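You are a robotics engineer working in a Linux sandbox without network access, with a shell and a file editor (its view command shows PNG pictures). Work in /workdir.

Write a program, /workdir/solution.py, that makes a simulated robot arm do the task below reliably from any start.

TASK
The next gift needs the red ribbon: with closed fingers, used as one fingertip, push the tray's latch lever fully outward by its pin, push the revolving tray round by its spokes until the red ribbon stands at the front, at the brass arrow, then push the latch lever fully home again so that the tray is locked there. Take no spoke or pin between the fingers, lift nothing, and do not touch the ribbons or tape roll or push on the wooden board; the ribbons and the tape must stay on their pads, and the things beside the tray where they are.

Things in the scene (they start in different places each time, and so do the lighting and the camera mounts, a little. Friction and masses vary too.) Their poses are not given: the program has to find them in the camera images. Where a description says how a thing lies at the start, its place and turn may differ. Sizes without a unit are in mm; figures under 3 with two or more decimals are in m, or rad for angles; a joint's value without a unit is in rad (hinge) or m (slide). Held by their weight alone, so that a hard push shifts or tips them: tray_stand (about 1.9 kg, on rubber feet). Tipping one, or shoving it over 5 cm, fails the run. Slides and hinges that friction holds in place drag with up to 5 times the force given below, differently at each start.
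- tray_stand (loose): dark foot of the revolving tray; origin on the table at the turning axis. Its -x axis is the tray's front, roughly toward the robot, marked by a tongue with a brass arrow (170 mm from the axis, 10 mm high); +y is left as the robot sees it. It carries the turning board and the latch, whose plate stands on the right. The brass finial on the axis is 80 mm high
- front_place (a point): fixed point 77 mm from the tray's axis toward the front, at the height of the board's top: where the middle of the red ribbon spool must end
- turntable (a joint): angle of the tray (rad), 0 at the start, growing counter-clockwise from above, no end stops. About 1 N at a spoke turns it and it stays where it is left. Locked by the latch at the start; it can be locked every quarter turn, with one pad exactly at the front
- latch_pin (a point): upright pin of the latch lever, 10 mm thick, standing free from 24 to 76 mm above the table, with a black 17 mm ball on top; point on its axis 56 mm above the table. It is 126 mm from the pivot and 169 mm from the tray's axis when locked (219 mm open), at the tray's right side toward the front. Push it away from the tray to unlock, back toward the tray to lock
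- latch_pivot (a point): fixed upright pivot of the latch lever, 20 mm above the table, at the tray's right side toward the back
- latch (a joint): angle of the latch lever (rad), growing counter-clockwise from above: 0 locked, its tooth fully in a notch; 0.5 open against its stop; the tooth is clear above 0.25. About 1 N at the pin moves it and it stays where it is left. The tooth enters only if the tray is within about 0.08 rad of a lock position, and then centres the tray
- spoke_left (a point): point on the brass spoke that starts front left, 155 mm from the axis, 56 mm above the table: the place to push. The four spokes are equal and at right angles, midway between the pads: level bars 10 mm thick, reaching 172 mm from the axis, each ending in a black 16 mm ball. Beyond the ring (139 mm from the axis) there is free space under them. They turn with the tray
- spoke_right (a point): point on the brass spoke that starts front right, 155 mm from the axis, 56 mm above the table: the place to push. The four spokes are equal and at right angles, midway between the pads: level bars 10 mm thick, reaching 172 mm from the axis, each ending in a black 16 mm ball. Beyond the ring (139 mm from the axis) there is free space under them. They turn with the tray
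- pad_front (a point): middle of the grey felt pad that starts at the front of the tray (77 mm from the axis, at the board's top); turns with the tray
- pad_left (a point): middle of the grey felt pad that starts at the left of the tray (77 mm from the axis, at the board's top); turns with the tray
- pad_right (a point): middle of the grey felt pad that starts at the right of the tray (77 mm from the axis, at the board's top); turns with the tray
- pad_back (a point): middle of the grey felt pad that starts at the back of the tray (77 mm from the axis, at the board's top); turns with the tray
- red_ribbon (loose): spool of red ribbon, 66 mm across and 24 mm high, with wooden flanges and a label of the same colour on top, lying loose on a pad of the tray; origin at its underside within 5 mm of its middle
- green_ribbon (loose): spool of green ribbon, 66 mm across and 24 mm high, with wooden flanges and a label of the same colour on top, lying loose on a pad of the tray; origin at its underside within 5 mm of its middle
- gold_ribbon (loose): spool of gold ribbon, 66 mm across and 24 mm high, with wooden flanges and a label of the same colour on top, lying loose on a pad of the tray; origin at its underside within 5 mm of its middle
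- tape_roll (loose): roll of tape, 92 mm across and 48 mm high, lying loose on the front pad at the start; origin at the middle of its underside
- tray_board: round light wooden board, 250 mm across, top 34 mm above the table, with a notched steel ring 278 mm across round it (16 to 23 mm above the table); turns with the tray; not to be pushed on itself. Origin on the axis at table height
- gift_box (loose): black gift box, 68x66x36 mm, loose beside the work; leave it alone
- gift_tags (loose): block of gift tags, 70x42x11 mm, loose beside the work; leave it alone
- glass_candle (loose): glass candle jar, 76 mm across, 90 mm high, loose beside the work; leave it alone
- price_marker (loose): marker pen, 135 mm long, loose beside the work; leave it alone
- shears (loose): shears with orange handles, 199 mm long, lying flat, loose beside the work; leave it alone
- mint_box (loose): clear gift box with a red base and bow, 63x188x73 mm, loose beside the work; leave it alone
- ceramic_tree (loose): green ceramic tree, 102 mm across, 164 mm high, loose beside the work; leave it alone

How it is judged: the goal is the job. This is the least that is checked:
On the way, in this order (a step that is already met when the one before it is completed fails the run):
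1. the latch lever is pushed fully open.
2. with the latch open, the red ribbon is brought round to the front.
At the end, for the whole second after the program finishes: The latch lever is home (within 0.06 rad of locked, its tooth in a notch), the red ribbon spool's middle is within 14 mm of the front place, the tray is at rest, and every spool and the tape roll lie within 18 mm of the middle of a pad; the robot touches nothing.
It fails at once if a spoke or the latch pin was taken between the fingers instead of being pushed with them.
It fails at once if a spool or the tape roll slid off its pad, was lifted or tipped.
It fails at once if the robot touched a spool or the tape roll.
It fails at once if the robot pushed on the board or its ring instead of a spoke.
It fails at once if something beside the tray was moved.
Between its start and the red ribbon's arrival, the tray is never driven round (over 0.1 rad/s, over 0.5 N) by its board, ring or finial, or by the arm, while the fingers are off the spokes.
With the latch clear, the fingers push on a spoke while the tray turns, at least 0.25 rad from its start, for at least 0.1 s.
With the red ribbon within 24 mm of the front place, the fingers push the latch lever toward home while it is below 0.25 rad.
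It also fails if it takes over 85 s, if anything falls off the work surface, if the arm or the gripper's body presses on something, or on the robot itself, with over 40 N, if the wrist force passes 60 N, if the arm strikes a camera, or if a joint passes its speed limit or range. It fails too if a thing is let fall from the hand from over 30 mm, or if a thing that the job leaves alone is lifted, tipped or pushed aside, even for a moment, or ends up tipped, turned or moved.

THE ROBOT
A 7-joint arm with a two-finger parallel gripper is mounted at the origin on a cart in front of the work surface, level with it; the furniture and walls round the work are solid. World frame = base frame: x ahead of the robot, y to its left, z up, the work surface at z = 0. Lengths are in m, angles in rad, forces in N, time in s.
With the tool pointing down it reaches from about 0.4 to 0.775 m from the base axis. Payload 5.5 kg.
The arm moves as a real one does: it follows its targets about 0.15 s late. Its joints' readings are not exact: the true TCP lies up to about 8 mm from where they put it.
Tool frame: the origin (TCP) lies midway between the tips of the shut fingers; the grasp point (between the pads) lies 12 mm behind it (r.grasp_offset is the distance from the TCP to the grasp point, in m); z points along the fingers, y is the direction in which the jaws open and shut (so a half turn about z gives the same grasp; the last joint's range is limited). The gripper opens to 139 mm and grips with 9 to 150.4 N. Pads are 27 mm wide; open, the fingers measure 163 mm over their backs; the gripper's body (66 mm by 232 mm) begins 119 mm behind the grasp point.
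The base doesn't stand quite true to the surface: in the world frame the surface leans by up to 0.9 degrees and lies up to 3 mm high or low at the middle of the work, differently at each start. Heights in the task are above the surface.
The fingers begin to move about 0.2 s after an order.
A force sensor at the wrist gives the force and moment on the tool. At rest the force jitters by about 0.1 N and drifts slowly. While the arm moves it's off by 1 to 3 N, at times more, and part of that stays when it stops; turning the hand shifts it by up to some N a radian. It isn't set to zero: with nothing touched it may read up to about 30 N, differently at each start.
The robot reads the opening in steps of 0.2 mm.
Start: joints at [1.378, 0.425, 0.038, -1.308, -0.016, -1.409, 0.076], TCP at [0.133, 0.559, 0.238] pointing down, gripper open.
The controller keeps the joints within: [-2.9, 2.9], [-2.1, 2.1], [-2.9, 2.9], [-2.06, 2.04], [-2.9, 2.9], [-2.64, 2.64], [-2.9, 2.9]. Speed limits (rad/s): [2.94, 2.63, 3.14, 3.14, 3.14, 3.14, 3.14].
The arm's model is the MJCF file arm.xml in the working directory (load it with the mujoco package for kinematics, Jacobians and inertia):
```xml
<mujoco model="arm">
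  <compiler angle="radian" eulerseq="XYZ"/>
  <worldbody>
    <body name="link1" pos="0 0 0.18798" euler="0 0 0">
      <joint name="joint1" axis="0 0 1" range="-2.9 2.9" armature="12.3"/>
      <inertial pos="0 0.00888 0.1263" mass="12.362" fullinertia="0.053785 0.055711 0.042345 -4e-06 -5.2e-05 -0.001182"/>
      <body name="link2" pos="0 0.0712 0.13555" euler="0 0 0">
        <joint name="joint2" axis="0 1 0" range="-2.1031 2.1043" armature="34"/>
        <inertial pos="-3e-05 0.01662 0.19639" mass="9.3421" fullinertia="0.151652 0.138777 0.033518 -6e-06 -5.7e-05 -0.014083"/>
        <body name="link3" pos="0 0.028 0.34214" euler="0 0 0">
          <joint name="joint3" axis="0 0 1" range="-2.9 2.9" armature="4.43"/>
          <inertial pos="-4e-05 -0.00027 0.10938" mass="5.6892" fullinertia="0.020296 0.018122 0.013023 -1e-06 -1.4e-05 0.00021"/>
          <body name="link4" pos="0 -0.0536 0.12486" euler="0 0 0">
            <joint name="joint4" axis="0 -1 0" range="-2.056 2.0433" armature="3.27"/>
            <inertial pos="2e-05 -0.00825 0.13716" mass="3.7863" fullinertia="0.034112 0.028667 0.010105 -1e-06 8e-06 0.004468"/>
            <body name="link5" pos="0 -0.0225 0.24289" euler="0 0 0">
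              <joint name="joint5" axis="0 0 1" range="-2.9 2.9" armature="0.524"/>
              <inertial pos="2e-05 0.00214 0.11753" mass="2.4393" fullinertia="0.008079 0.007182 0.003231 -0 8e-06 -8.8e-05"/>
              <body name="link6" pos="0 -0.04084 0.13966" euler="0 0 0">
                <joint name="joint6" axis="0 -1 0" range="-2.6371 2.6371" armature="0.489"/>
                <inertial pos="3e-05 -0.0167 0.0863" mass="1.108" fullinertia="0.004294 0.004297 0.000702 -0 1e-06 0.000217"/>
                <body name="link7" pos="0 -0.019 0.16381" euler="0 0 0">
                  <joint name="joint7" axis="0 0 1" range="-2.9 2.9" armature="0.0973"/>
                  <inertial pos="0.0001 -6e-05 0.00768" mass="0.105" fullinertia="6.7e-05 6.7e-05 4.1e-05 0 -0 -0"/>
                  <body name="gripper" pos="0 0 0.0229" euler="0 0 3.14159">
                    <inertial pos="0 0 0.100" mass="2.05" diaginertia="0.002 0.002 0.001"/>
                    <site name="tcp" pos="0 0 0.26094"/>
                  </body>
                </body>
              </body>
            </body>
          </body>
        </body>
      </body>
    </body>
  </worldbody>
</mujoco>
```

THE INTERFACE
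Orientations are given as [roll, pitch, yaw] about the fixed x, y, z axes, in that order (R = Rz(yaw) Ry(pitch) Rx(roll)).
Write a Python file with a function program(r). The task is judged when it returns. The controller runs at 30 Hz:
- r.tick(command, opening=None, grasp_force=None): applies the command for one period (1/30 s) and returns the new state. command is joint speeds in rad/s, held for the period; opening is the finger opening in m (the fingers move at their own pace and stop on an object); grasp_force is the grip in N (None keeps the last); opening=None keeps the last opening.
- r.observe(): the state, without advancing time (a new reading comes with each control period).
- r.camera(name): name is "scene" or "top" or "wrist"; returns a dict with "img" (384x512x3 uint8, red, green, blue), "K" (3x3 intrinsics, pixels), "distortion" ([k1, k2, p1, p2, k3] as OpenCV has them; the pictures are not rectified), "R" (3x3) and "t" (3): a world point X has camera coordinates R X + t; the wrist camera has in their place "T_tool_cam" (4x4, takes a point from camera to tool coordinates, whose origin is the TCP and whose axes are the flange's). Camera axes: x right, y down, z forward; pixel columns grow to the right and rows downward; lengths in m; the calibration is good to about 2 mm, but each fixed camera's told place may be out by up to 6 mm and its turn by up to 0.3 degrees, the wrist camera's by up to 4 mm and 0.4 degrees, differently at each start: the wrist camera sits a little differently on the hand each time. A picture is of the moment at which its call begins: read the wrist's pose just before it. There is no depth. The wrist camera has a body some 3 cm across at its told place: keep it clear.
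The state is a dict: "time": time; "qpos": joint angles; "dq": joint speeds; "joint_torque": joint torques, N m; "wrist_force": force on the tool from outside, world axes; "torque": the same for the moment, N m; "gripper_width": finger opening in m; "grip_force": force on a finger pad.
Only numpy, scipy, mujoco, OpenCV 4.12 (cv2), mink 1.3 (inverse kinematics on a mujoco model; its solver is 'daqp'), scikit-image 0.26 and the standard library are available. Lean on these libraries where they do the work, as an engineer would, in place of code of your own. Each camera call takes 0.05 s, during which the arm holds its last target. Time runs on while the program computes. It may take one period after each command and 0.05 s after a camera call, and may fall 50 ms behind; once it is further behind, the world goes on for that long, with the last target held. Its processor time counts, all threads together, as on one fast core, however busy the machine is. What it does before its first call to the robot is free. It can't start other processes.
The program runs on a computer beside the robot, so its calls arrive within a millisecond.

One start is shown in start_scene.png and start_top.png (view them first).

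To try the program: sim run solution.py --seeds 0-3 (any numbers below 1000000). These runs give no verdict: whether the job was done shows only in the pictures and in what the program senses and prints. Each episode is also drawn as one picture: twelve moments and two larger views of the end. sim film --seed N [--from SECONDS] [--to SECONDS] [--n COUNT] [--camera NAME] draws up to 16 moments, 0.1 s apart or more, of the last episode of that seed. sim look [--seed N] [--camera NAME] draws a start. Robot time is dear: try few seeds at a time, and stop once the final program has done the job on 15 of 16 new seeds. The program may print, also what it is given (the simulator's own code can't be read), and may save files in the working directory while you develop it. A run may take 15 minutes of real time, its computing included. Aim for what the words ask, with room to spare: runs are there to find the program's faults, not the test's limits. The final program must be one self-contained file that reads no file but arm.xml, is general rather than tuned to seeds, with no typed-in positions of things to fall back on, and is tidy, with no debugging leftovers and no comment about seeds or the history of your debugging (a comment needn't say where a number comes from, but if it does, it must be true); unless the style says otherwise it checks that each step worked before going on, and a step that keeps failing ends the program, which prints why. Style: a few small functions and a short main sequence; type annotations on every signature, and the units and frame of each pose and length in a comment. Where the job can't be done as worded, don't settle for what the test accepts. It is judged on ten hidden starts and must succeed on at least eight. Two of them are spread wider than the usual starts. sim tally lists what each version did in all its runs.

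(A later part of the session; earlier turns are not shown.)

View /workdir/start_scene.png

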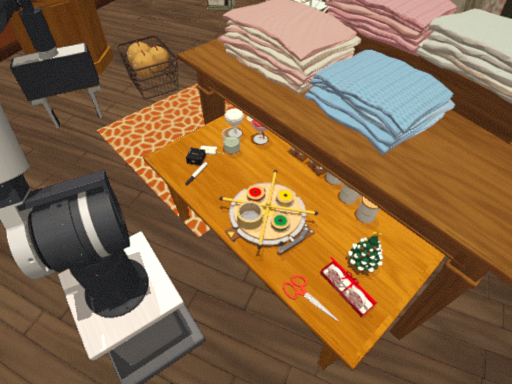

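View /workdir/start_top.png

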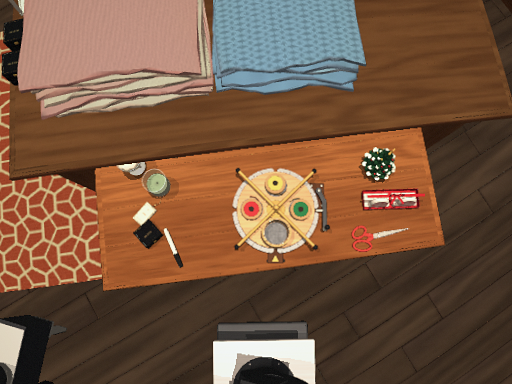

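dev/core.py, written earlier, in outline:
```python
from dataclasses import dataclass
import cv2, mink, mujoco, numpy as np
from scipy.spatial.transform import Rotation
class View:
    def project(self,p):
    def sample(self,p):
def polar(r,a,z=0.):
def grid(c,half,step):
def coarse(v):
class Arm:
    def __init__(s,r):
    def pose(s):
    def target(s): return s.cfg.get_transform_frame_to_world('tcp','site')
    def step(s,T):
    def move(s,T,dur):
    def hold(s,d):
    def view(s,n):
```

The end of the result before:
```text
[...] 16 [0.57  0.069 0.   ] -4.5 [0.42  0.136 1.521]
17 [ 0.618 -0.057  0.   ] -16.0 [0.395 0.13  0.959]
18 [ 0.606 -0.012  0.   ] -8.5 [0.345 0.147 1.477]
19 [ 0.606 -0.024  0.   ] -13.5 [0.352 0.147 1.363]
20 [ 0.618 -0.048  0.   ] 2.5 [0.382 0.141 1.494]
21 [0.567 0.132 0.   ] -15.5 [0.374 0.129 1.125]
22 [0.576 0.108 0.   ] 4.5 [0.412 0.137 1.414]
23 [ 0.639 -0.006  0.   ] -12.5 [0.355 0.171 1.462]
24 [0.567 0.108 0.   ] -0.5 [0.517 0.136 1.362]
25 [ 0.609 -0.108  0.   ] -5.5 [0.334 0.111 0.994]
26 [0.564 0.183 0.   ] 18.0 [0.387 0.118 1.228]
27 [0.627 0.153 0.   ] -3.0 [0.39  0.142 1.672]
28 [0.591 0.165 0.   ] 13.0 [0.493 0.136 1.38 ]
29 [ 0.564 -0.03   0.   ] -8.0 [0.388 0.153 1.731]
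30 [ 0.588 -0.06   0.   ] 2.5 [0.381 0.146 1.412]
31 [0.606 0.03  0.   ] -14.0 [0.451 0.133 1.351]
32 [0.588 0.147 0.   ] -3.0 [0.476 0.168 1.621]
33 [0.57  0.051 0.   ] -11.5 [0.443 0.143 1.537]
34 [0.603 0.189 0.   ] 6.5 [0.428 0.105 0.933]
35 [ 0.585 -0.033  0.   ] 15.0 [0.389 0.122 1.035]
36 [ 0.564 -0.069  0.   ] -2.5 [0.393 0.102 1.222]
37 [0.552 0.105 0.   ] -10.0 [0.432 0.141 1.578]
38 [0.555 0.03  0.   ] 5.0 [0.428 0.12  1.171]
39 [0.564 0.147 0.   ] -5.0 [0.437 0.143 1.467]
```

```bash
cd /workdir; (cat dev/core.py; cat <<'E'
import pickle,time
def program(r):
    a=Arm(r); top=a.view('top'); c,yaw,*_=coarse(top); print(c,yaw)
    out={'top':top,'scene':a.view('scene')}
    a.move(hand(c+[-.09,0,.25],0,0),3.); a.hold(.6); out['w1']=a.view('wrist')
    a.move(hand(c+[-.09,0,.20],0,0),1.); a.hold(.6); out['w2']=a.view('wrist')
    p=c+polar(.15,yaw-np.radians(110),.12)
    a.move(hand(p,yaw+.2,np.arcsin(max(0,np.hypot(*p[:2])-.48)/.448)),2.); a.hold(.6); out['w3']=a.view('wrist'); out['scene3']=a.view('scene'); out['top3']=a.view('top')
    out={k:dict(v.__dict__) for k,v in out.items()}; out['log']=np.array(a.log); out['c']=c; out['yaw']=yaw
    pickle.dump(out,open(f'data/p1_{int(c[1]*1000)}.pkl','wb'))
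E
) > dev/probe1.py; sim run dev/probe1.py --seeds 20,26,15; python - <<'E'
import pickle,glob,cv2,numpy as np
fs=sorted(glob.glob('data/p1_*'));print(fs)
cv2.imwrite('pics/z.png',np.vstack([np.hstack([pickle.load(open(f,'rb'))[k]['img'][...,::-1] for k in('w1','w2','w3','scene3')]) for f in fs]))
E
```

View /workdir/pics/z.png

```text
seed 20: ran (9.45 s)
  peaks (forces smoothed over 0.04 s; joint_speed as a share of its limit): {'wrist_N': 1.06, 'joint_speed': 0.39}
  printed:
    [ 0.6   -0.084  0.   ] 0.026179938779914945
seed 26: ran (9.45 s)
  peaks (forces smoothed over 0.04 s; joint_speed as a share of its limit): {'wrist_N': 0.84, 'joint_speed': 0.28}
  printed:
    [0.549 0.168 0.   ] 0.3141592653589793
seed 15: ran (9.45 s)
  peaks (forces smoothed over 0.04 s; joint_speed as a share of its limit): {'wrist_N': 0.92, 'joint_speed': 0.31}
  printed:
    [0.588 0.042 0.   ] -0.2617993877991494
seed 15 drawn, picture: /workdir/pics/film_4_15.png
seed 20 drawn, picture: /workdir/pics/film_4_20.png
seed 26 drawn, picture: /workdir/pics/film_4_26.png
3 run
['data/p1_-84.pkl', 'data/p1_168.pkl', 'data/p1_42.pkl']
```

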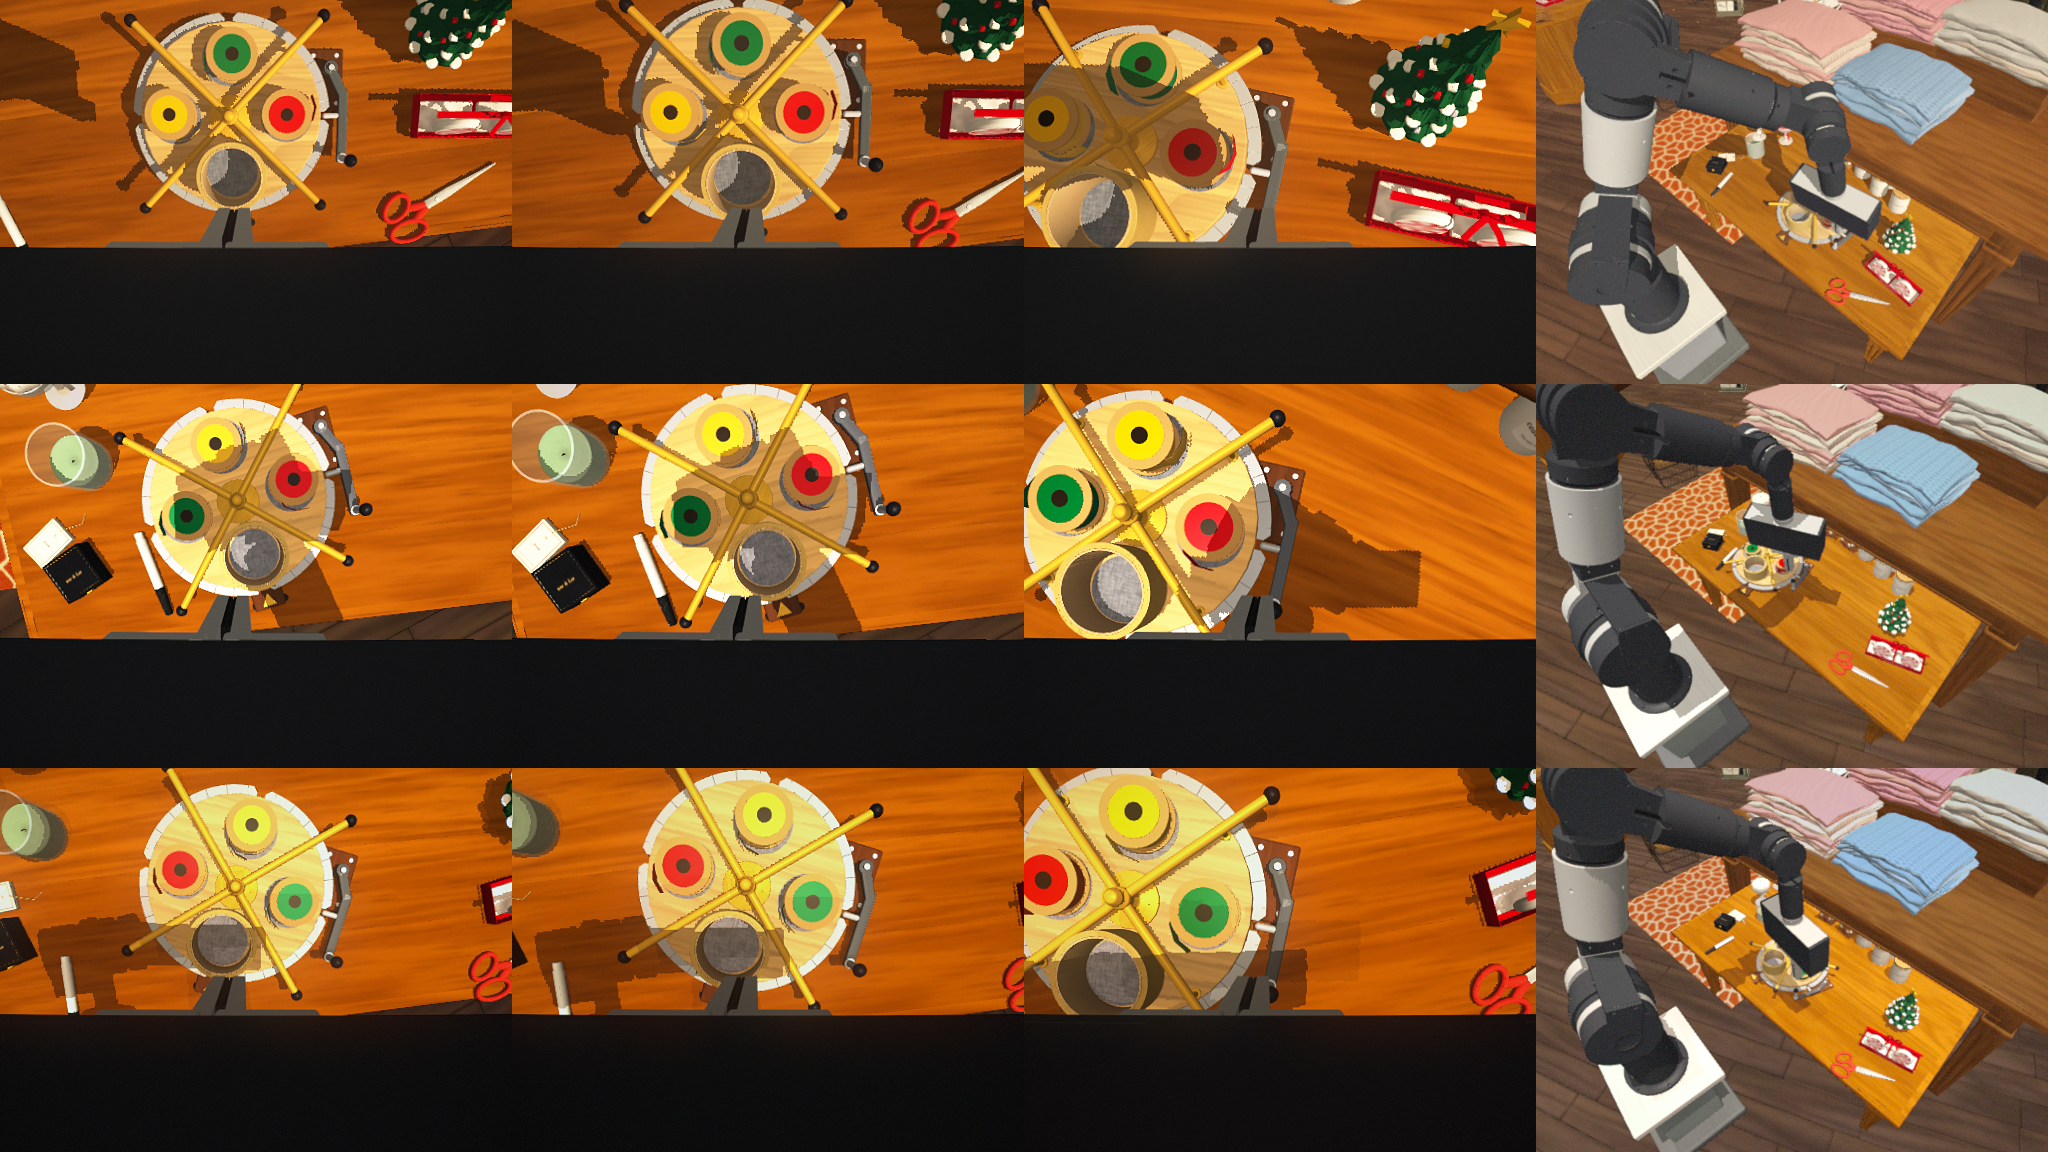

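```bash
cd /workdir; cat > dev/d.py <<'E'
import sys;sys.path.insert(0,'dev')
from core import *
import pickle,glob
np.set_printoptions(precision=4,suppress=True,linewidth=150)
def ball(v,guess,rad,search=.022,step=.0005):
    g=grid(guess,search+.012,step); p=v.sample(g)
    L=np.log(p[...,0]+15)
    r=np.linalg.norm(grid(np.zeros(3),rad+.003,step),axis=-1)
    k=((r<rad)&(r>rad-.003)).astype(np.float32); o=((r>rad)&(r<rad+.003)).astype(np.float32)
    sc=cv2.filter2D(L,-1,o/o.sum()-k/k.sum())
    sc[np.linalg.norm(g-guess,axis=-1)>search]=-9
    i=np.unravel_index(sc.argmax(),sc.shape)
    im=p.astype(np.uint8)[...,::-1].copy(); im=cv2.resize(im,None,fx=1.5,fy=1.5); cv2.circle(im,(int(i[1]*1.5),int(i[0]*1.5)),int(rad/step*1.5),(0,255,0),1)
    return g[i],sc[i],im
rows=[]
for f in sorted(glob.glob('data/p1_*')):
    d=pickle.load(open(f,'rb')); c,yaw=d['c'],d['yaw']; print(f,c,yaw)
    for k in('w1','w2'):
        e=d[k]; v=View(e['img'],e['K'],e['dist'],e['R'],e['t']); ims=[];P=[]
        for j in range(4):
            p,s,im=ball(v,c+polar(.172,yaw+np.pi/4+j*np.pi/2,.056),.008); ims.append(im);P.append(p); print(k,j,p,s)
        p,s,im=ball(v,c+polar(.169,yaw-np.radians(110),.080),.0085); ims.append(im); print('pin',p,s)
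        P=np.array(P); print('diag',np.linalg.norm(P[0]-P[2])/2,np.linalg.norm(P[1]-P[3])/2,'c',(P[0]+P[2])/2,(P[1]+P[3])/2)
        cc=(P[1]+P[3])/2 if yaw>=0 else (P[0]+P[2])/2
        dd=P[1]-P[3] if yaw>=0 else P[0]-P[2]; y=np.arctan2(dd[1],dd[0])-(3 if yaw>=0 else 1)*np.pi/4
        Rz=Rotation.from_euler('z',-y); print('yaw',y,'pin local',Rz.apply(p-cc),np.hypot(*(p-cc)[:2]))
        g=grid(cc*[1,1,0]+[0,0,.024]+Rz.inv().apply([.07,-.14,0]),.034,.0005); pp=v.sample(g)
        b=cv2.GaussianBlur(pp[...,2],(0,0),5); b[np.linalg.norm(g-g[68,68],axis=-1)>.012]=0; i=np.unravel_index(b.argmax(),b.shape); q=Rz.apply(g[i]-cc); print('pivot',q,np.hypot(*(q-Rz.apply(p-cc))[:2]))
        ims.append(cv2.resize(pp.astype(np.uint8)[...,::-1],None,fx=1.5,fy=1.5))
        rows.append(np.hstack(ims))
    L=d['log']; print('track',np.abs(L[:,1:8]-L[:,8:15]).max(0),L[-1,1:8]-L[-1,8:15],L[-1,1:8])
    print('force',L[::12,15:18]-L[0,15:18]) if '168' in f else 0
    print(np.c_[L[80:110:2,0],(L[80:110:2,18:21]-L[80:110:2,21:24])*1000]) if '168' in f else 0
cv2.imwrite('pics/z.png',np.vstack(rows))
E
python dev/d.py
```

View /workdir/pics/z.png

```text
data/p1_-84.pkl [ 0.6   -0.084  0.   ] 0.026179938779914945
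w1 0 [0.7219 0.0578 0.056 ] 0.74847215
w1 1 [0.4752 0.0529 0.056 ] 0.676272
w1 2 [ 0.4796 -0.1933  0.056 ] 0.8006216
w1 3 [ 0.7263 -0.1889  0.056 ] 0.90448946
pin [ 0.5439 -0.2248  0.08  ] 1.0638839
diag 0.17444327162813544 0.17426974500129902 c [ 0.6007 -0.0678  0.056 ] [ 0.6007 -0.068   0.056 ]
yaw 0.01873640935743026 pin local [-0.0598 -0.1557  0.024 ] 0.16676481877468058
pivot [ 0.0655 -0.1424 -0.032 ] 0.125955277250171
w2 0 [0.7349 0.0418 0.056 ] 0.47838765
w2 1 [0.4752 0.0529 0.056 ] 0.732566
w2 2 [ 0.4796 -0.1938  0.056 ] 0.8309253
w2 3 [ 0.7338 -0.2124  0.056 ] 0.50535685
pin [ 0.5439 -0.2248  0.08  ] 1.1554569
diag 0.17367269582309108 0.18521475685370697 c [ 0.6072 -0.076   0.056 ] [ 0.6045 -0.0798  0.056 ]
yaw -0.012914319220679538 pin local [-0.0587 -0.1458  0.024 ] 0.15717878685208797
pivot [ 0.0664 -0.1295 -0.032 ] 0.12616117977133692
track [0.1645 0.0577 0.0375 0.0745 0.0351 0.0563 0.0954] [-0.0004  0.0007  0.     -0.0003  0.0002 -0.      0.    ] [-0.4525  0.3954 -0.     -1.6984  0.2194 -0.8524 -0.8073]
data/p1_168.pkl [0.549 0.168 0.   ] 0.3141592653589793
w1 0 [0.6291 0.3253 0.056 ] 0.96178615
w1 1 [0.3967 0.2546 0.056 ] 1.0140407
w1 2 [0.4679 0.0222 0.056 ] 0.95438665
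w1 3 [0.7003 0.1014 0.056 ] 0.5460209
pin [0.5371 0.0101 0.08  ] 1.2628891
diag 0.17160232633101044 0.1699837684476173 c [0.5485 0.1738 0.056 ] [0.5485 0.178  0.056 ]
yaw 0.3180156668699583 pin local [-0.0633 -0.1559  0.024 ] 0.16828349314426977
pivot [ 0.0601 -0.1446 -0.032 ] 0.12389659784405188
w2 0 [0.6296 0.3248 0.056 ] 0.99374557
w2 1 [0.3967 0.2541 0.056 ] 1.0420128
w2 2 [0.4679 0.0217 0.056 ] 1.0167053
w2 3 [0.6818 0.0894 0.056 ] 0.54071933
pin [0.5371 0.0101 0.08  ] 1.2637931
diag 0.17171987096778346 0.16457951568822476 c [0.5487 0.1733 0.056 ] [0.5393 0.1718 0.056 ]
yaw 0.2614723513934831 pin local [-0.0439 -0.1556  0.024 ] 0.16166132087274088
pivot [ 0.0788 -0.1382 -0.032 ] 0.12385081421318513
track [0.0931 0.0329 0.0375 0.0449 0.0175 0.0451 0.1237] [-0.0004  0.0006 -0.0001  0.      0.0002 -0.      0.    ] [ 0.0475  0.3501 -0.     -1.7554  0.0816 -0.9093 -0.5127]
force [[ 0.      0.      0.    ]
 [-0.6459  0.0844 -0.5109]
 [-0.0233  0.8829 -0.2295]
 [-0.9949  1.9423 -0.4537]
 [-0.101   0.1689  0.4273]
 [-0.1255 -0.2617 -0.1502]
 [ 0.2703 -0.2729 -1.4407]
 [ 0.2511  0.0383 -0.502 ]
 [-0.1636  0.0383 -0.3836]
 [-0.2665  0.3761 -0.4016]
 [-0.0823  0.545   0.2709]
 [-0.3315 -0.4406 -0.7858]
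 [-0.2179  0.0881 -0.3456]
 [-0.1398  0.0618 -0.5493]
 [-0.2938  0.0424 -0.4883]
 [-0.3651  0.7952 -0.9748]
 [ 0.0437  0.173  -0.3898]
 [ 0.8928 -1.0778 -0.5155]
 [ 0.0372 -0.0386 -0.3539]
 [ 0.2977  0.3416 -0.0984]]
[[ 2.8     5.5861 -6.2196 -0.6681]
 [ 2.8667  4.1201 -4.5786 -0.3956]
 [ 2.9333  2.8333 -3.126  -0.229 ]
 [ 3.      1.7482 -1.9254 -0.1971]
 [ 3.0667  0.9271 -1.0313 -0.2602]
 [ 3.1333  0.4281 -0.5125 -0.3554]
 [ 3.2     0.2105 -0.3104 -0.4391]
 [ 3.2667  0.1284 -0.2489 -0.4911]
 [ 3.3333  0.0832 -0.2098 -0.5044]
 [ 3.4     0.0482 -0.1535 -0.4799]
 [ 3.4667  0.0143 -0.0692 -0.4333]
 [ 3.5333 -0.0152  0.0152 -0.3846]
 [ 3.6    -0.0407  0.0838 -0.3522]
 [ 3.6667 -0.0625  0.1377 -0.3348]
 [ 3.7833 -0.066   0.0703 -0.3345]]
data/p1_42.pkl [0.588 0.042 0.   ] -0.2617993877991494
w1 0 [0.74  0.118 0.056] 0.5268595
w1 1 [0.4995 0.202  0.056 ] 0.5796445
w1 2 [ 0.435 -0.035  0.056] 0.720934
w1 3 [ 0.669  -0.0995  0.056 ] 0.9373666
pin [ 0.4881 -0.0829  0.08  ] 0.7997042
diag 0.17057313559337664 0.17290162605677897 c [0.5875 0.0415 0.056 ] [0.5842 0.0513 0.056 ]
yaw -0.32032524756889075 pin local [-0.0552 -0.1494  0.024 ] 0.15928494786118716
pivot [ 0.0664 -0.1291 -0.032 ] 0.12326173980562953
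w2 0 [0.722  0.1195 0.056 ] 0.537381
w2 1 [0.4995 0.202  0.056 ] 0.6127205
w2 2 [ 0.4345 -0.0355  0.056 ] 0.41404834
w2 3 [ 0.669  -0.0995  0.056 ] 1.0208187
pin [ 0.4886 -0.0829  0.08  ] 0.86034507
diag 0.16327207544698294 0.17290162605677897 c [0.5782 0.042  0.056 ] [0.5842 0.0513 0.056 ]
yaw -0.2908115774356882 pin local [-0.0501 -0.1454  0.024 ] 0.15379360410833437
pivot [ 0.0719 -0.129  -0.032 ] 0.12311821393297759
track [0.1268 0.0443 0.0375 0.0596 0.0154 0.0366 0.0242] [-0.0001  0.0006  0.     -0.0007  0.0002 -0.      0.    ] [-0.0889  0.3309  0.     -1.785   0.0021 -0.9622 -0.0283]
```

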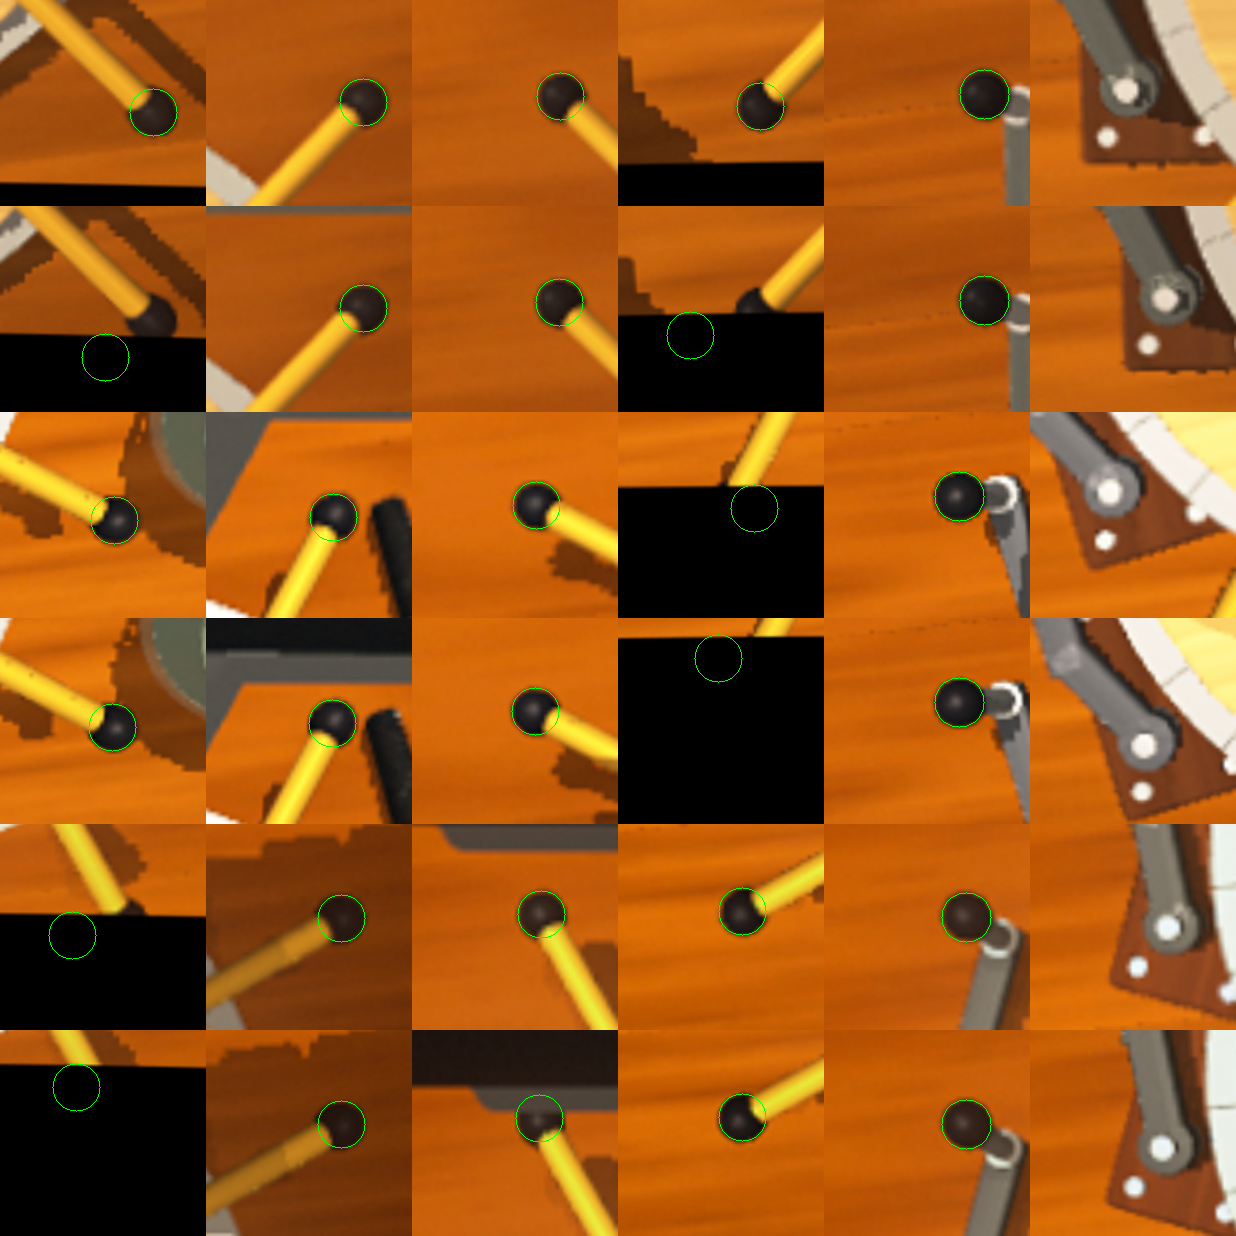

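```bash
cd /workdir; cat > solution.py <<'E'
"""Unlock the revolving tray, turn its red ribbon to the front and lock it again.

Lengths are in m, angles in rad (counter-clockwise from above), forces in N, times in s.
World frame: the robot's base. Stand frame: origin on the table at the tray's axis,
-x toward the brass arrow, z up. Tool frame: z along the fingers, y across the jaws.
"""
from collections.abc import Callable
from dataclasses import dataclass
from typing import Any

import cv2
import mink
import mujoco
import numpy as np
from scipy.optimize import least_squares
from scipy.spatial.transform import Rotation

cv2.setNumThreads(1)

QUARTER = np.pi / 2
UP = np.array([0.0, 0.0, 1.0])

# The tray's shape (m, stand frame).
RING_RADII, RING_Z = (0.127, 0.139), 0.023
SPOKE_LENGTH, SPOKE_Z, SPOKE_RADIUS, SPOKE_BALL = 0.172, 0.056, 0.005, 0.008
PAD_RADIUS, LABEL_Z = 0.077, 0.058
PIVOT = np.array([0.063, -0.144, 0.078])  # on the latch's axis, level with the pin's ball
LEVER_LENGTH, PIN_BALL = 0.126, 0.0085
LEVER_BEARING = np.pi + 0.105  # rad, stand frame: from the pivot to the pin when locked
LATCH_OPEN = 0.5  # rad

# The hand (m, tool frame).
FINGER_HALF_X, FINGER_HALF_Y = 0.0135, 0.012  # cross-section of the shut fingers
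CONTACT_DEPTH = 0.017  # the fingers push with the part this far behind the TCP
HAND_LENGTH = 0.448  # from the wrist joint to the TCP
WRIST_REACH = (0.45, 0.50)  # world frame: the wrist stays this far from the base axis

# The plan.
PERIOD = 1 / 30  # s
LAST_START = 70.0  # s: a push begun later might not end in time
SURVEY_POINT = np.array([-0.078, 0.0, 0.27])  # m, stand frame: the camera sees the whole tray
TRAVEL_Z = 0.135  # m, stand frame: the fingers pass over everything on the tray
PUSH_RADIUS = 0.157  # m from the tray's axis: the middle of the fingers at a spoke
GAP = 0.014  # m between the fingers and a spoke or the pin while going down beside it
LATCH_HEADING = 0.2  # rad, stand frame: a finger's back faces along the pin's arc
OVERTRAVEL = 0.07  # rad: how far past its expected place the latch's stop is felt for
STOP_FORCE, BLOCKED_FORCE = 3.0, 12.0  # N: above the latch's drag, and above no load
LATCH_TOLERANCE, TURN_TOLERANCE = 0.03, 0.025  # rad
RIBBON_TOLERANCE = 0.014  # m


class Failure(Exception):
    """A step did not work; the message says why."""


def polar(radius: Any, bearing: Any, z: Any = 0.0) -> np.ndarray:
    """Points (..., 3) from cylindrical coordinates (m, rad, m), which broadcast."""
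    parts = np.broadcast_arrays(radius * np.cos(bearing), radius * np.sin(bearing), z)
    return np.stack(parts, axis=-1)


def bearing_of(vector: np.ndarray) -> float:
    """Direction (rad) of a vector seen from above."""
    return float(np.arctan2(vector[1], vector[0]))


def wrap(angle: float, period: float = 2 * np.pi) -> float:
    """The equivalent angle (rad) nearest to zero."""
    return (angle + period / 2) % period - period / 2


def pin_at(latch: Any) -> np.ndarray:
    """Centre of the pin's ball (m, stand frame) at a latch angle (rad)."""
    return PIVOT + polar(LEVER_LENGTH, LEVER_BEARING + latch)


@dataclass
class Tray:
    """One measurement of the tray."""

    origin: np.ndarray  # m, world frame: the stand's origin
    yaw: float  # rad, world frame: the stand's x axis
    latch: float = 0.0  # rad, 0 when locked
    to_turn: float = 0.0  # rad: the turn that brings the red ribbon's pad to the front
    ribbon_error: float = np.inf  # m: from the red ribbon's middle to the front place

    def to_world(self, point: np.ndarray) -> np.ndarray:
        """World position (m) of a point given in the stand frame."""
        return self.origin + Rotation.from_euler("z", self.yaw).apply(point)


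# ---------------------------------------------------------------- vision

@dataclass
class View:
    """A picture and its camera: a world point X (m) has camera coordinates R X + t."""

    img: np.ndarray
    K: np.ndarray
    distortion: np.ndarray
    R: np.ndarray
    t: np.ndarray

    def project(self, points: np.ndarray) -> np.ndarray:
        """Pixels (..., 2) of world points (..., 3; m)."""
        pixels, _ = cv2.projectPoints(points.reshape(-1, 1, 3), cv2.Rodrigues(self.R)[0],
                                      self.t, self.K, self.distortion)
        return pixels.reshape(*points.shape[:-1], 2)

    def colours(self, points: np.ndarray) -> np.ndarray:
        """Red, green and blue (rows, columns, 3) seen at an array of world points (m)."""
        return cv2.remap(self.img.astype(np.float32), self.project(points).astype(np.float32),
                         None, cv2.INTER_LINEAR, borderMode=cv2.BORDER_REPLICATE)


def grid(centre: np.ndarray, half: float, step: float) -> np.ndarray:
    """Level square of points (n, n, 3) round a centre; half its side and its step in m."""
    ticks = step * np.arange(-round(half / step), round(half / step) + 1)
    return centre + np.stack(np.broadcast_arrays(ticks[:, None], ticks, 0.0), axis=-1)


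def annulus(radii: tuple[float, float], half: float, step: float) -> np.ndarray:
    """Filter kernel that averages between two radii (m) on a grid()."""
    radius = np.linalg.norm(grid(np.zeros(3), half, step), axis=-1)
    inside = (radius >= radii[0]) & (radius < radii[1])
    return (inside / inside.sum()).astype(np.float32)


def find_tray(view: View, search: float) -> Tray:
    """Rough pose of the tray, within `search` (m) of the point that the camera looks at.

    The steel ring is greyer than the wood round it, in light and in shadow. The yaw is
    that of the spokes, which equals the stand's while the tray is locked.
    """
    eye, axis, step = -view.R.T @ view.t, view.R[2], 0.004
    points = grid(eye + axis * (RING_Z - eye[2]) / axis[2], search + RING_RADII[1], step)
    colours = view.colours(points)
    grey = colours.min(axis=-1) / (colours.max(axis=-1) + 8)
    kernel = annulus(RING_RADII, 0.164, step) - annulus((0.143, 0.164), 0.164, step)
    score = cv2.filter2D(grey, -1, kernel)
    if score.max() < 0.2:
        raise Failure("the tray's ring is not in the picture")
    origin = points.reshape(-1, 3)[score.argmax()] - RING_Z * UP

    yaws = np.arange(-QUARTER / 2, QUARTER / 2, 0.01)
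    spokes = yaws[:, None] + QUARTER * (np.arange(4) + 0.5)
    bar, ball = (np.log(view.colours(origin + polar(radius, spokes, SPOKE_Z))[..., 0] + 15)
                 for radius in (0.152, SPOKE_LENGTH))
    return Tray(origin, float(yaws[(bar - ball).sum(axis=1).argmax()]))


def find_ball(view: View, places: np.ndarray, radius: float) -> tuple[np.ndarray, float]:
    """Centre (m, world frame) and contrast of a black ball near one of some level places."""
    step, rim, search = 0.0005, 0.003, 0.010
    middle = places.mean(axis=0)
    points = grid(middle, np.abs(places - middle).max() + search + radius + rim, step)
    light = np.log(view.colours(points)[..., 0] + 15)
    kernel = (annulus((radius, radius + rim), radius + rim, step)
              - annulus((radius - rim, radius), radius + rim, step))
    score = cv2.filter2D(light, -1, kernel).ravel()
    points = points.reshape(-1, 3)
    near = np.any([np.linalg.norm(points - place, axis=1) < search for place in places], axis=0)
    best = np.where(near, score, -np.inf).argmax()
    return points[best], float(score[best])


def fit_spokes(view: View, rough: Tray) -> tuple[np.ndarray, float]:
    """The stand's origin (m, world frame) and one spoke's bearing (rad), from the balls."""
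    def balls(pose: np.ndarray) -> np.ndarray:
        return pose[:3] + polar(SPOKE_LENGTH, pose[3] + QUARTER * np.arange(4), SPOKE_Z)

    guess = np.append(rough.origin, rough.yaw + QUARTER / 2)
    seen = view.project(np.array([find_ball(view, ball[None], SPOKE_BALL)[0]
                                  for ball in balls(guess)]))
    fit = least_squares(lambda pose: (view.project(balls(pose)) - seen).ravel(), guess)
    if np.abs(fit.fun).max() > 2.0:  # pixels
        raise Failure("the four spoke balls were not found")
    return fit.x[:3], float(fit.x[3])


def fit_latch(view: View, origin: np.ndarray, yaw: float) -> Tray:
    """Latch angle from the pin's distance to the axis; the stand's yaw from its bearing."""
    angles = np.linspace(-0.1, LATCH_OPEN + 0.1, 36)
    arc = pin_at(angles)
    ball, contrast = find_ball(view, Tray(origin, yaw).to_world(arc), PIN_BALL)
    if contrast < 0.3:
        raise Failure("the latch pin was not found")
    offset = ball - origin
    latch = float(np.interp(np.hypot(*offset[:2]), np.hypot(arc[:, 0], arc[:, 1]), angles))
    return Tray(origin, wrap(bearing_of(offset) - bearing_of(pin_at(latch))), latch)


def find_red(view: View, origin: np.ndarray, spoke: float) -> tuple[float, np.ndarray]:
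    """Bearing (rad) of the red ribbon's pad and middle (m) of its label, in the world frame."""
    labels = []
    for pad in spoke + QUARTER * (np.arange(4) + 0.5):
        points = grid(origin + polar(PAD_RADIUS, pad, LABEL_Z), 0.03, 0.001)
        red, green, blue = np.moveaxis(view.colours(points), -1, 0)
        labels.append((pad, points[(red > 40) & (red - green > 3 * np.abs(green - blue) + 0.3 * red)]))
    pad, label = max(labels, key=lambda item: len(item[1]))
    if len(label) < 500:  # mm2
        raise Failure("the red ribbon was not found")
    return pad, label.mean(axis=0)


def measure(view: View, yaw: float) -> Tray:
    """Measure the tray in a wrist picture, given the stand's rough yaw (rad, world frame)."""
    origin, spoke = fit_spokes(view, find_tray(view, 0.1))
    tray = fit_latch(view, origin, yaw)
    pad, ribbon = find_red(view, origin, spoke)
    tray.to_turn = wrap(tray.yaw + np.pi - pad)
    tray.ribbon_error = float(np.linalg.norm(ribbon - tray.to_world(polar(PAD_RADIUS, np.pi, LABEL_Z))))
    return tray


# ---------------------------------------------------------------- motion

def hand_pose(point: np.ndarray, heading: float, lean: float | None = None) -> mink.SE3:
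    """TCP pose (world frame) that puts the pushing part of the fingers at a point (m).

    The tool's x axis points along `heading` (rad). Unless told otherwise the hand leans so
    that the wrist stays within reach and back from the furniture behind the tray. It leans
    about the tool's y axis, so the fingers' backs stay upright.
    """
    if lean is None:
        reach = np.hypot(*point[:2])
        lean = np.arcsin((reach - np.clip(reach, *WRIST_REACH)) / HAND_LENGTH)
    rotation = mink.SO3.from_rpy_radians(np.pi, -lean, heading)
    return mink.SE3.from_rotation_and_translation(rotation, point + rotation.apply(CONTACT_DEPTH * UP))


class Arm:
    """Cartesian control of the arm, with the fingers shut."""

    def __init__(self, robot: Any) -> None:
        model = mujoco.MjModel.from_xml_path("arm.xml")
        self.robot = robot
        self.state = robot.observe()
        self.commanded = mink.Configuration(model, self.state["qpos"])
        self.measured = mink.Configuration(model)
        self.tcp = mink.FrameTask("tcp", "site", position_cost=1.0, orientation_cost=0.5)
        self.elbow_up = mink.PostureTask(model, cost=0.02 * np.eye(7)[2])
        self.elbow_up.set_target(np.zeros(7))
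        self.limits = [mink.ConfigurationLimit(model, min_distance_from_limits=0.03),
                       mink.VelocityLimit(model, {f"joint{i}": 1.5 for i in range(1, 8)})]

    def target(self) -> mink.SE3:
        """The TCP pose last commanded (world frame)."""
        return self.commanded.get_transform_frame_to_world("tcp", "site")

    def step(self, pose: mink.SE3) -> np.ndarray:
        """Head for a TCP pose for one period; return the wrist force (N, world frame)."""
        self.tcp.set_target(pose)
        speeds = mink.solve_ik(self.commanded, [self.tcp, self.elbow_up], PERIOD, "daqp",
                               damping=1e-6, limits=self.limits)
        self.commanded.integrate_inplace(speeds, PERIOD)
        self.state = self.robot.tick(speeds, opening=0.0, grasp_force=40.0)
        return self.state["wrist_force"]

    def settle(self, duration: float = 0.3) -> np.ndarray:
        """Let the arm catch up with its target; return the wrist force then (N, world frame)."""
        pose = self.target()
        return np.mean([self.step(pose) for _ in range(round(duration / PERIOD))][-3:], axis=0)

    def follow(self, path: Callable[[float], mink.SE3], duration: float, guarded: bool = True) -> None:
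        """Run smoothly from path(0) to path(1); if guarded, fail on meeting an obstacle."""
        unloaded = self.state["wrist_force"]
        for phase in np.linspace(0, np.pi, round(duration / PERIOD) + 1)[1:]:
            force = self.step(path((1 - np.cos(phase)) / 2))
            if guarded and np.linalg.norm(force - unloaded) > BLOCKED_FORCE:
                raise Failure("the hand met an obstacle")

    def move(self, goal: mink.SE3, speed: float, guarded: bool = True) -> None:
        """Move the TCP in a straight line to a pose (world frame) at a mean speed (m/s)."""
        start = self.target()
        shift = goal.translation() - start.translation()
        turn = np.linalg.norm(goal.rotation().rminus(start.rotation()))
        self.follow(lambda u: mink.SE3.from_rotation_and_translation(
            start.rotation().interpolate(goal.rotation(), u), start.translation() + u * shift),
            0.4 + max(np.linalg.norm(shift) / speed, turn / 0.8), guarded)

    def look(self, camera: str) -> View:
        """Take a picture."""
        self.measured.update(self.robot.observe()["qpos"])
        shot = self.robot.camera(camera)
        if camera == "wrist":
            tool = self.measured.get_transform_frame_to_world("tcp", "site").as_matrix()
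            world_to_camera = np.linalg.inv(tool @ shot["T_tool_cam"])
            shot = {**shot, "R": world_to_camera[:3, :3], "t": world_to_camera[:3, 3]}
        return View(shot["img"], shot["K"], shot["distortion"], shot["R"], shot["t"])


# ---------------------------------------------------------------- steps

def survey(arm: Arm, tray: Tray) -> Tray:
    """Measure the tray from above, trying other viewpoints if a picture can't be read."""
    for shift in ([0, 0, 0], [-0.01, 0.03, 0.03], [-0.01, -0.03, 0.06]):  # m, stand frame
        arm.move(hand_pose(tray.to_world(SURVEY_POINT + shift), tray.yaw, lean=0.0), 0.25, guarded=False)
        arm.settle(0.5)
        try:
            return measure(arm.look("wrist"), tray.yaw)
        except Failure as failure:
            print(f"looking again: {failure}")
    raise Failure("the tray can't be measured with the wrist camera")


def stroke(arm: Arm, tray: Tray, place: Callable[[float], np.ndarray], heading: float,
           start: float, push: Callable[[], float]) -> Tray:
    raise NotImplementedError
E
python - <<'E'
s=open('/workdir/solution.py').read()
s=s[:s.index('def stroke(')]+'''def go_down(arm: Arm, tray: Tray, point: np.ndarray, heading: float) -> None:
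    """Lower the fingers from above to a point (m, stand frame); heading in the stand frame."""
    if arm.state["time"] > LAST_START:
        raise Failure("there is no time left for another push")
    above = np.append(point[:2], TRAVEL_Z)
    arm.move(hand_pose(tray.to_world(above), tray.yaw + heading), 0.2)
    arm.move(hand_pose(tray.to_world(point), tray.yaw + heading), 0.09)


def go_up(arm: Arm, tray: Tray, point: np.ndarray, heading: float) -> None:
    """Back the fingers off to a point (m, stand frame), then raise them from there."""
    above = np.append(point[:2], TRAVEL_Z)
    arm.move(hand_pose(tray.to_world(point), tray.yaw + heading), 0.08, guarded=False)
    arm.move(hand_pose(tray.to_world(above), tray.yaw + heading), 0.15, guarded=False)


def push_latch(arm: Arm, tray: Tray, goal: float) -> None:
    """Push the pin along its arc until the lever is felt to meet its stop at `goal` (rad)."""
    way = np.sign(goal - LATCH_OPEN / 2)
    normal = way * polar(1.0, LATCH_HEADING - QUARTER)  # stand frame: the pushing face's normal
    lead = GAP / LEVER_LENGTH

    def finger(angle: float) -> np.ndarray:
        return pin_at(angle) - (PIN_BALL + FINGER_HALF_Y) * normal

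    angle = tray.latch - way * lead
    go_down(arm, tray, finger(angle), LATCH_HEADING)
    unloaded = arm.settle()
    loads, drag = [], np.inf
    while (left := way * (goal - angle)) > -OVERTRAVEL:
        angle += way * PERIOD * np.interp(left, [0.08, 0.2], [0.06, 0.25])  # rad/s
        force = arm.step(hand_pose(tray.to_world(finger(angle)), tray.yaw + LATCH_HEADING))
        loads.append((unloaded - force) @ polar(way, tray.yaw + LEVER_BEARING + angle + QUARTER))
        if left > OVERTRAVEL:
            drag = np.median(loads[-15:])
        if loads[-1] > min(BLOCKED_FORCE, np.inf if left > OVERTRAVEL else drag + STOP_FORCE):
            break
    go_up(arm, tray, finger(angle - way * lead), LATCH_HEADING)


def push_spoke(arm: Arm, tray: Tray, start: float, end: float, way: float) -> None:
    """Push the spoke at bearing `start` round to `end` (rad, stand frame); `way` is +-1."""
    def finger(spoke: float, gap: float = 0.0) -> np.ndarray:
        corner = FINGER_HALF_X * abs(np.sin(spoke)) + FINGER_HALF_Y * abs(np.cos(spoke))
        lag = np.arcsin((SPOKE_RADIUS + corner + gap) / PUSH_RADIUS)
        return polar(PUSH_RADIUS, spoke - way * lag, SPOKE_Z)

    first = start - way * GAP / PUSH_RADIUS
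    go_down(arm, tray, finger(first), 0.0)
    arm.follow(lambda u: hand_pose(tray.to_world(finger(first + u * (end - first))), tray.yaw),
               1.0 + abs(end - first) / 0.45)
    arm.settle()
    go_up(arm, tray, finger(end, GAP), 0.0)


def set_latch(arm: Arm, tray: Tray, goal: float) -> Tray:
    """Push the latch to one of its stops (rad) until the camera confirms that it is there."""
    for _ in range(3):
        push_latch(arm, tray, goal)
        tray = survey(arm, tray)
        if abs(tray.latch - goal) < LATCH_TOLERANCE:
            return tray
    raise Failure(f"the latch stays at {tray.latch:.2f} rad instead of {goal:.2f} rad")


def bring_red_to_front(arm: Arm, tray: Tray) -> Tray:
    """Turn the tray by at most a quarter at a time, always pushing across its front."""
    way = np.sign(tray.to_turn)
    end = np.pi + way * QUARTER / 2  # rad, stand frame: where each pushed spoke should end
    allowance = 0.0  # rad: makes up for what the earlier pushes fell short by
    for _ in range(4):
        turn = tray.to_turn - (way * QUARTER if abs(tray.to_turn) > 1.5 * QUARTER else 0.0)
        push_spoke(arm, tray, end - turn, end + allowance, np.sign(turn))
        tray = survey(arm, tray)
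        if abs(tray.to_turn) < TURN_TOLERANCE:
            return tray
        allowance += np.clip(wrap(tray.to_turn, QUARTER), -0.08, 0.08)
    raise Failure(f"the red ribbon stays {tray.to_turn:.2f} rad from the front")


def program(r: Any) -> None:
    arm = Arm(r)
    try:
        tray = survey(arm, find_tray(arm.look("top"), 0.35))
        tray = set_latch(arm, tray, LATCH_OPEN)
        tray = bring_red_to_front(arm, tray)
        tray = set_latch(arm, tray, 0.0)
        if tray.ribbon_error > RIBBON_TOLERANCE:
            raise Failure(f"the red ribbon is {1000 * tray.ribbon_error:.0f} mm from the front place")
        print(f"done: latch at {tray.latch:.3f} rad, red ribbon {1000 * tray.ribbon_error:.1f} mm "
              "from the front place")
    except Failure as failure:
        print(f"stopped: {failure}")
'''
open('/workdir/solution.py','w').write(s)
E
cat > dev/offline.py <<'E'
# kinematic dry run: IK error, joint margins, clearance to the upper table
import sys;sys.path.insert(0,'.')
import numpy as np, itertools, solution as S
np.set_printoptions(precision=3,suppress=True,linewidth=160)
class R:
    def __init__(s): s.q=np.array([1.378,0.425,0.038,-1.308,-0.016,-1.409,0.076]); s.t=0
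    def observe(s): return dict(qpos=s.q.copy(),time=s.t,wrist_force=np.zeros(3))
    def tick(s,v,**k): s.q=s.q+v/30; s.t+=1/30; s.v=v; return s.observe()
P=[(x,y,z) for x in(-.033,.033) for y in(-.116,0,.116) for z in np.linspace(-.13,-.23,6)]
P+=[(.071+dx,.015+dy,-.241+dz) for dx in(-.02,.02) for dy in(-.02,.02) for dz in(-.03,0,.015)]
P+=[(.05*np.cos(a),.05*np.sin(a),z) for a in np.arange(0,6.3,.5) for z in np.linspace(-.23,-.45,10)]
P=np.array(P)
step=S.Arm.step
def st(s,pose):
    f=step(s,pose); T=s.target(); w=P@T.rotation().as_matrix().T+T.translation()
    dx=.681-.11*w[:,1]-w[:,0]; dz=np.maximum(w[:,2]-.324,.2-w[:,2])
    d=np.where((dx<0)&(dz<0),np.maximum(dx,dz),np.hypot(np.maximum(dx,0),np.maximum(dz,0)))
    s.L.append([np.linalg.norm(T.translation()-pose.translation()),d.min(),s.robot.q[3],abs(s.robot.v).max(),w[:36,2].min()]); return f
S.Arm.step=st
for x,y,yaw in itertools.product((.52,.58,.64),(-.12,.2),(-.45,0,.45)):
    a=S.Arm(R()); a.L=[]; t=S.Tray(np.array([x,y,0]),yaw); out=[]
    def sv(): a.move(S.hand_pose(t.to_world(S.SURVEY_POINT),t.yaw,lean=0.),.25); out.append(np.array(a.L)[:,1].min()); allL.extend(a.L); a.L=[]
    allL=[]; sv(); S.push_latch(a,t,.5); sv(); S.push_spoke(a,t,.75*np.pi,1.25*np.pi,1); sv(); S.push_spoke(a,t,1.25*np.pi,.75*np.pi,-1); sv(); t.latch=.5; S.push_latch(a,t,0); sv()
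    L=np.array(allL); print(x,y,yaw,'clear',np.array(out),'ik %.4f q4 %.2f v %.2f bodyz %.3f t %.1f'%(L[:,0].max(),L[:,2].min(),L[:,3].max(),L[:,4].min(),a.robot.t))
E
python dev/offline.py
```

```text
0.52 -0.12 -0.45 clear [0.162 0.162 0.084 0.141 0.162] ik 0.0002 q4 -1.97 v 1.13 bodyz 0.162 t 44.8
0.52 -0.12 0 clear [0.215 0.167 0.143 0.168 0.178] ik 0.0002 q4 -1.99 v 1.13 bodyz 0.162 t 45.0
0.52 -0.12 0.45 clear [0.187 0.091 0.167 0.143 0.076] ik 0.0002 q4 -2.03 v 1.13 bodyz 0.162 t 45.1
0.52 0.2 -0.45 clear [0.13  0.13  0.074 0.121 0.13 ] ik 0.0002 q4 -1.99 v 1.13 bodyz 0.156 t 44.2
0.52 0.2 0 clear [0.181 0.106 0.139 0.14  0.1  ] ik 0.0002 q4 -1.97 v 1.13 bodyz 0.165 t 43.9
0.52 0.2 0.45 clear [0.154 0.036 0.129 0.076 0.017] ik 0.0002 q4 -1.97 v 1.13 bodyz 0.165 t 44.0
0.58 -0.12 -0.45 clear [0.108 0.108 0.037 0.084 0.108] ik 0.0002 q4 -1.96 v 1.13 bodyz 0.163 t 45.0
0.58 -0.12 0 clear [0.158 0.133 0.09  0.138 0.144] ik 0.0002 q4 -1.97 v 1.13 bodyz 0.164 t 45.1
0.58 -0.12 0.45 clear [0.132 0.044 0.13  0.109 0.029] ik 0.0002 q4 -1.98 v 1.13 bodyz 0.153 t 45.2
0.58 0.2 -0.45 clear [0.081 0.077 0.025 0.066 0.079] ik 0.0002 q4 -1.95 v 1.13 bodyz 0.148 t 44.2
0.58 0.2 0 clear [0.126 0.066 0.103 0.085 0.066] ik 0.0002 q4 -1.95 v 1.13 bodyz 0.159 t 44.0
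0.58 0.2 0.45 clear [ 0.102 -0.005  0.074  0.044 -0.028] ik 0.0002 q4 -1.95 v 1.13 bodyz 0.163 t 44.1
0.64 -0.12 -0.45 clear [ 0.066  0.059 -0.009  0.038  0.062] ik 0.0002 q4 -1.84 v 1.13 bodyz 0.155 t 45.1
0.64 -0.12 0 clear [0.105 0.101 0.058 0.085 0.104] ik 0.0002 q4 -1.84 v 1.13 bodyz 0.157 t 45.2
0.64 -0.12 0.45 clear [ 0.083  0.005  0.075  0.06  -0.017] ik 0.0003 q4 -1.84 v 1.22 bodyz 0.138 t 45.3
0.64 0.2 -0.45 clear [ 0.059  0.028 -0.022  0.012  0.032] ik 0.0003 q4 -1.82 v 1.13 bodyz 0.138 t 44.2
0.64 0.2 0 clear [0.078 0.036 0.063 0.054 0.036] ik 0.0002 q4 -1.83 v 1.13 bodyz 0.151 t 44.2
0.64 0.2 0.45 clear [ 0.063 -0.047  0.039  0.013 -0.062] ik 0.0003 q4 -1.83 v 1.14 bodyz 0.155 t 44.3
```

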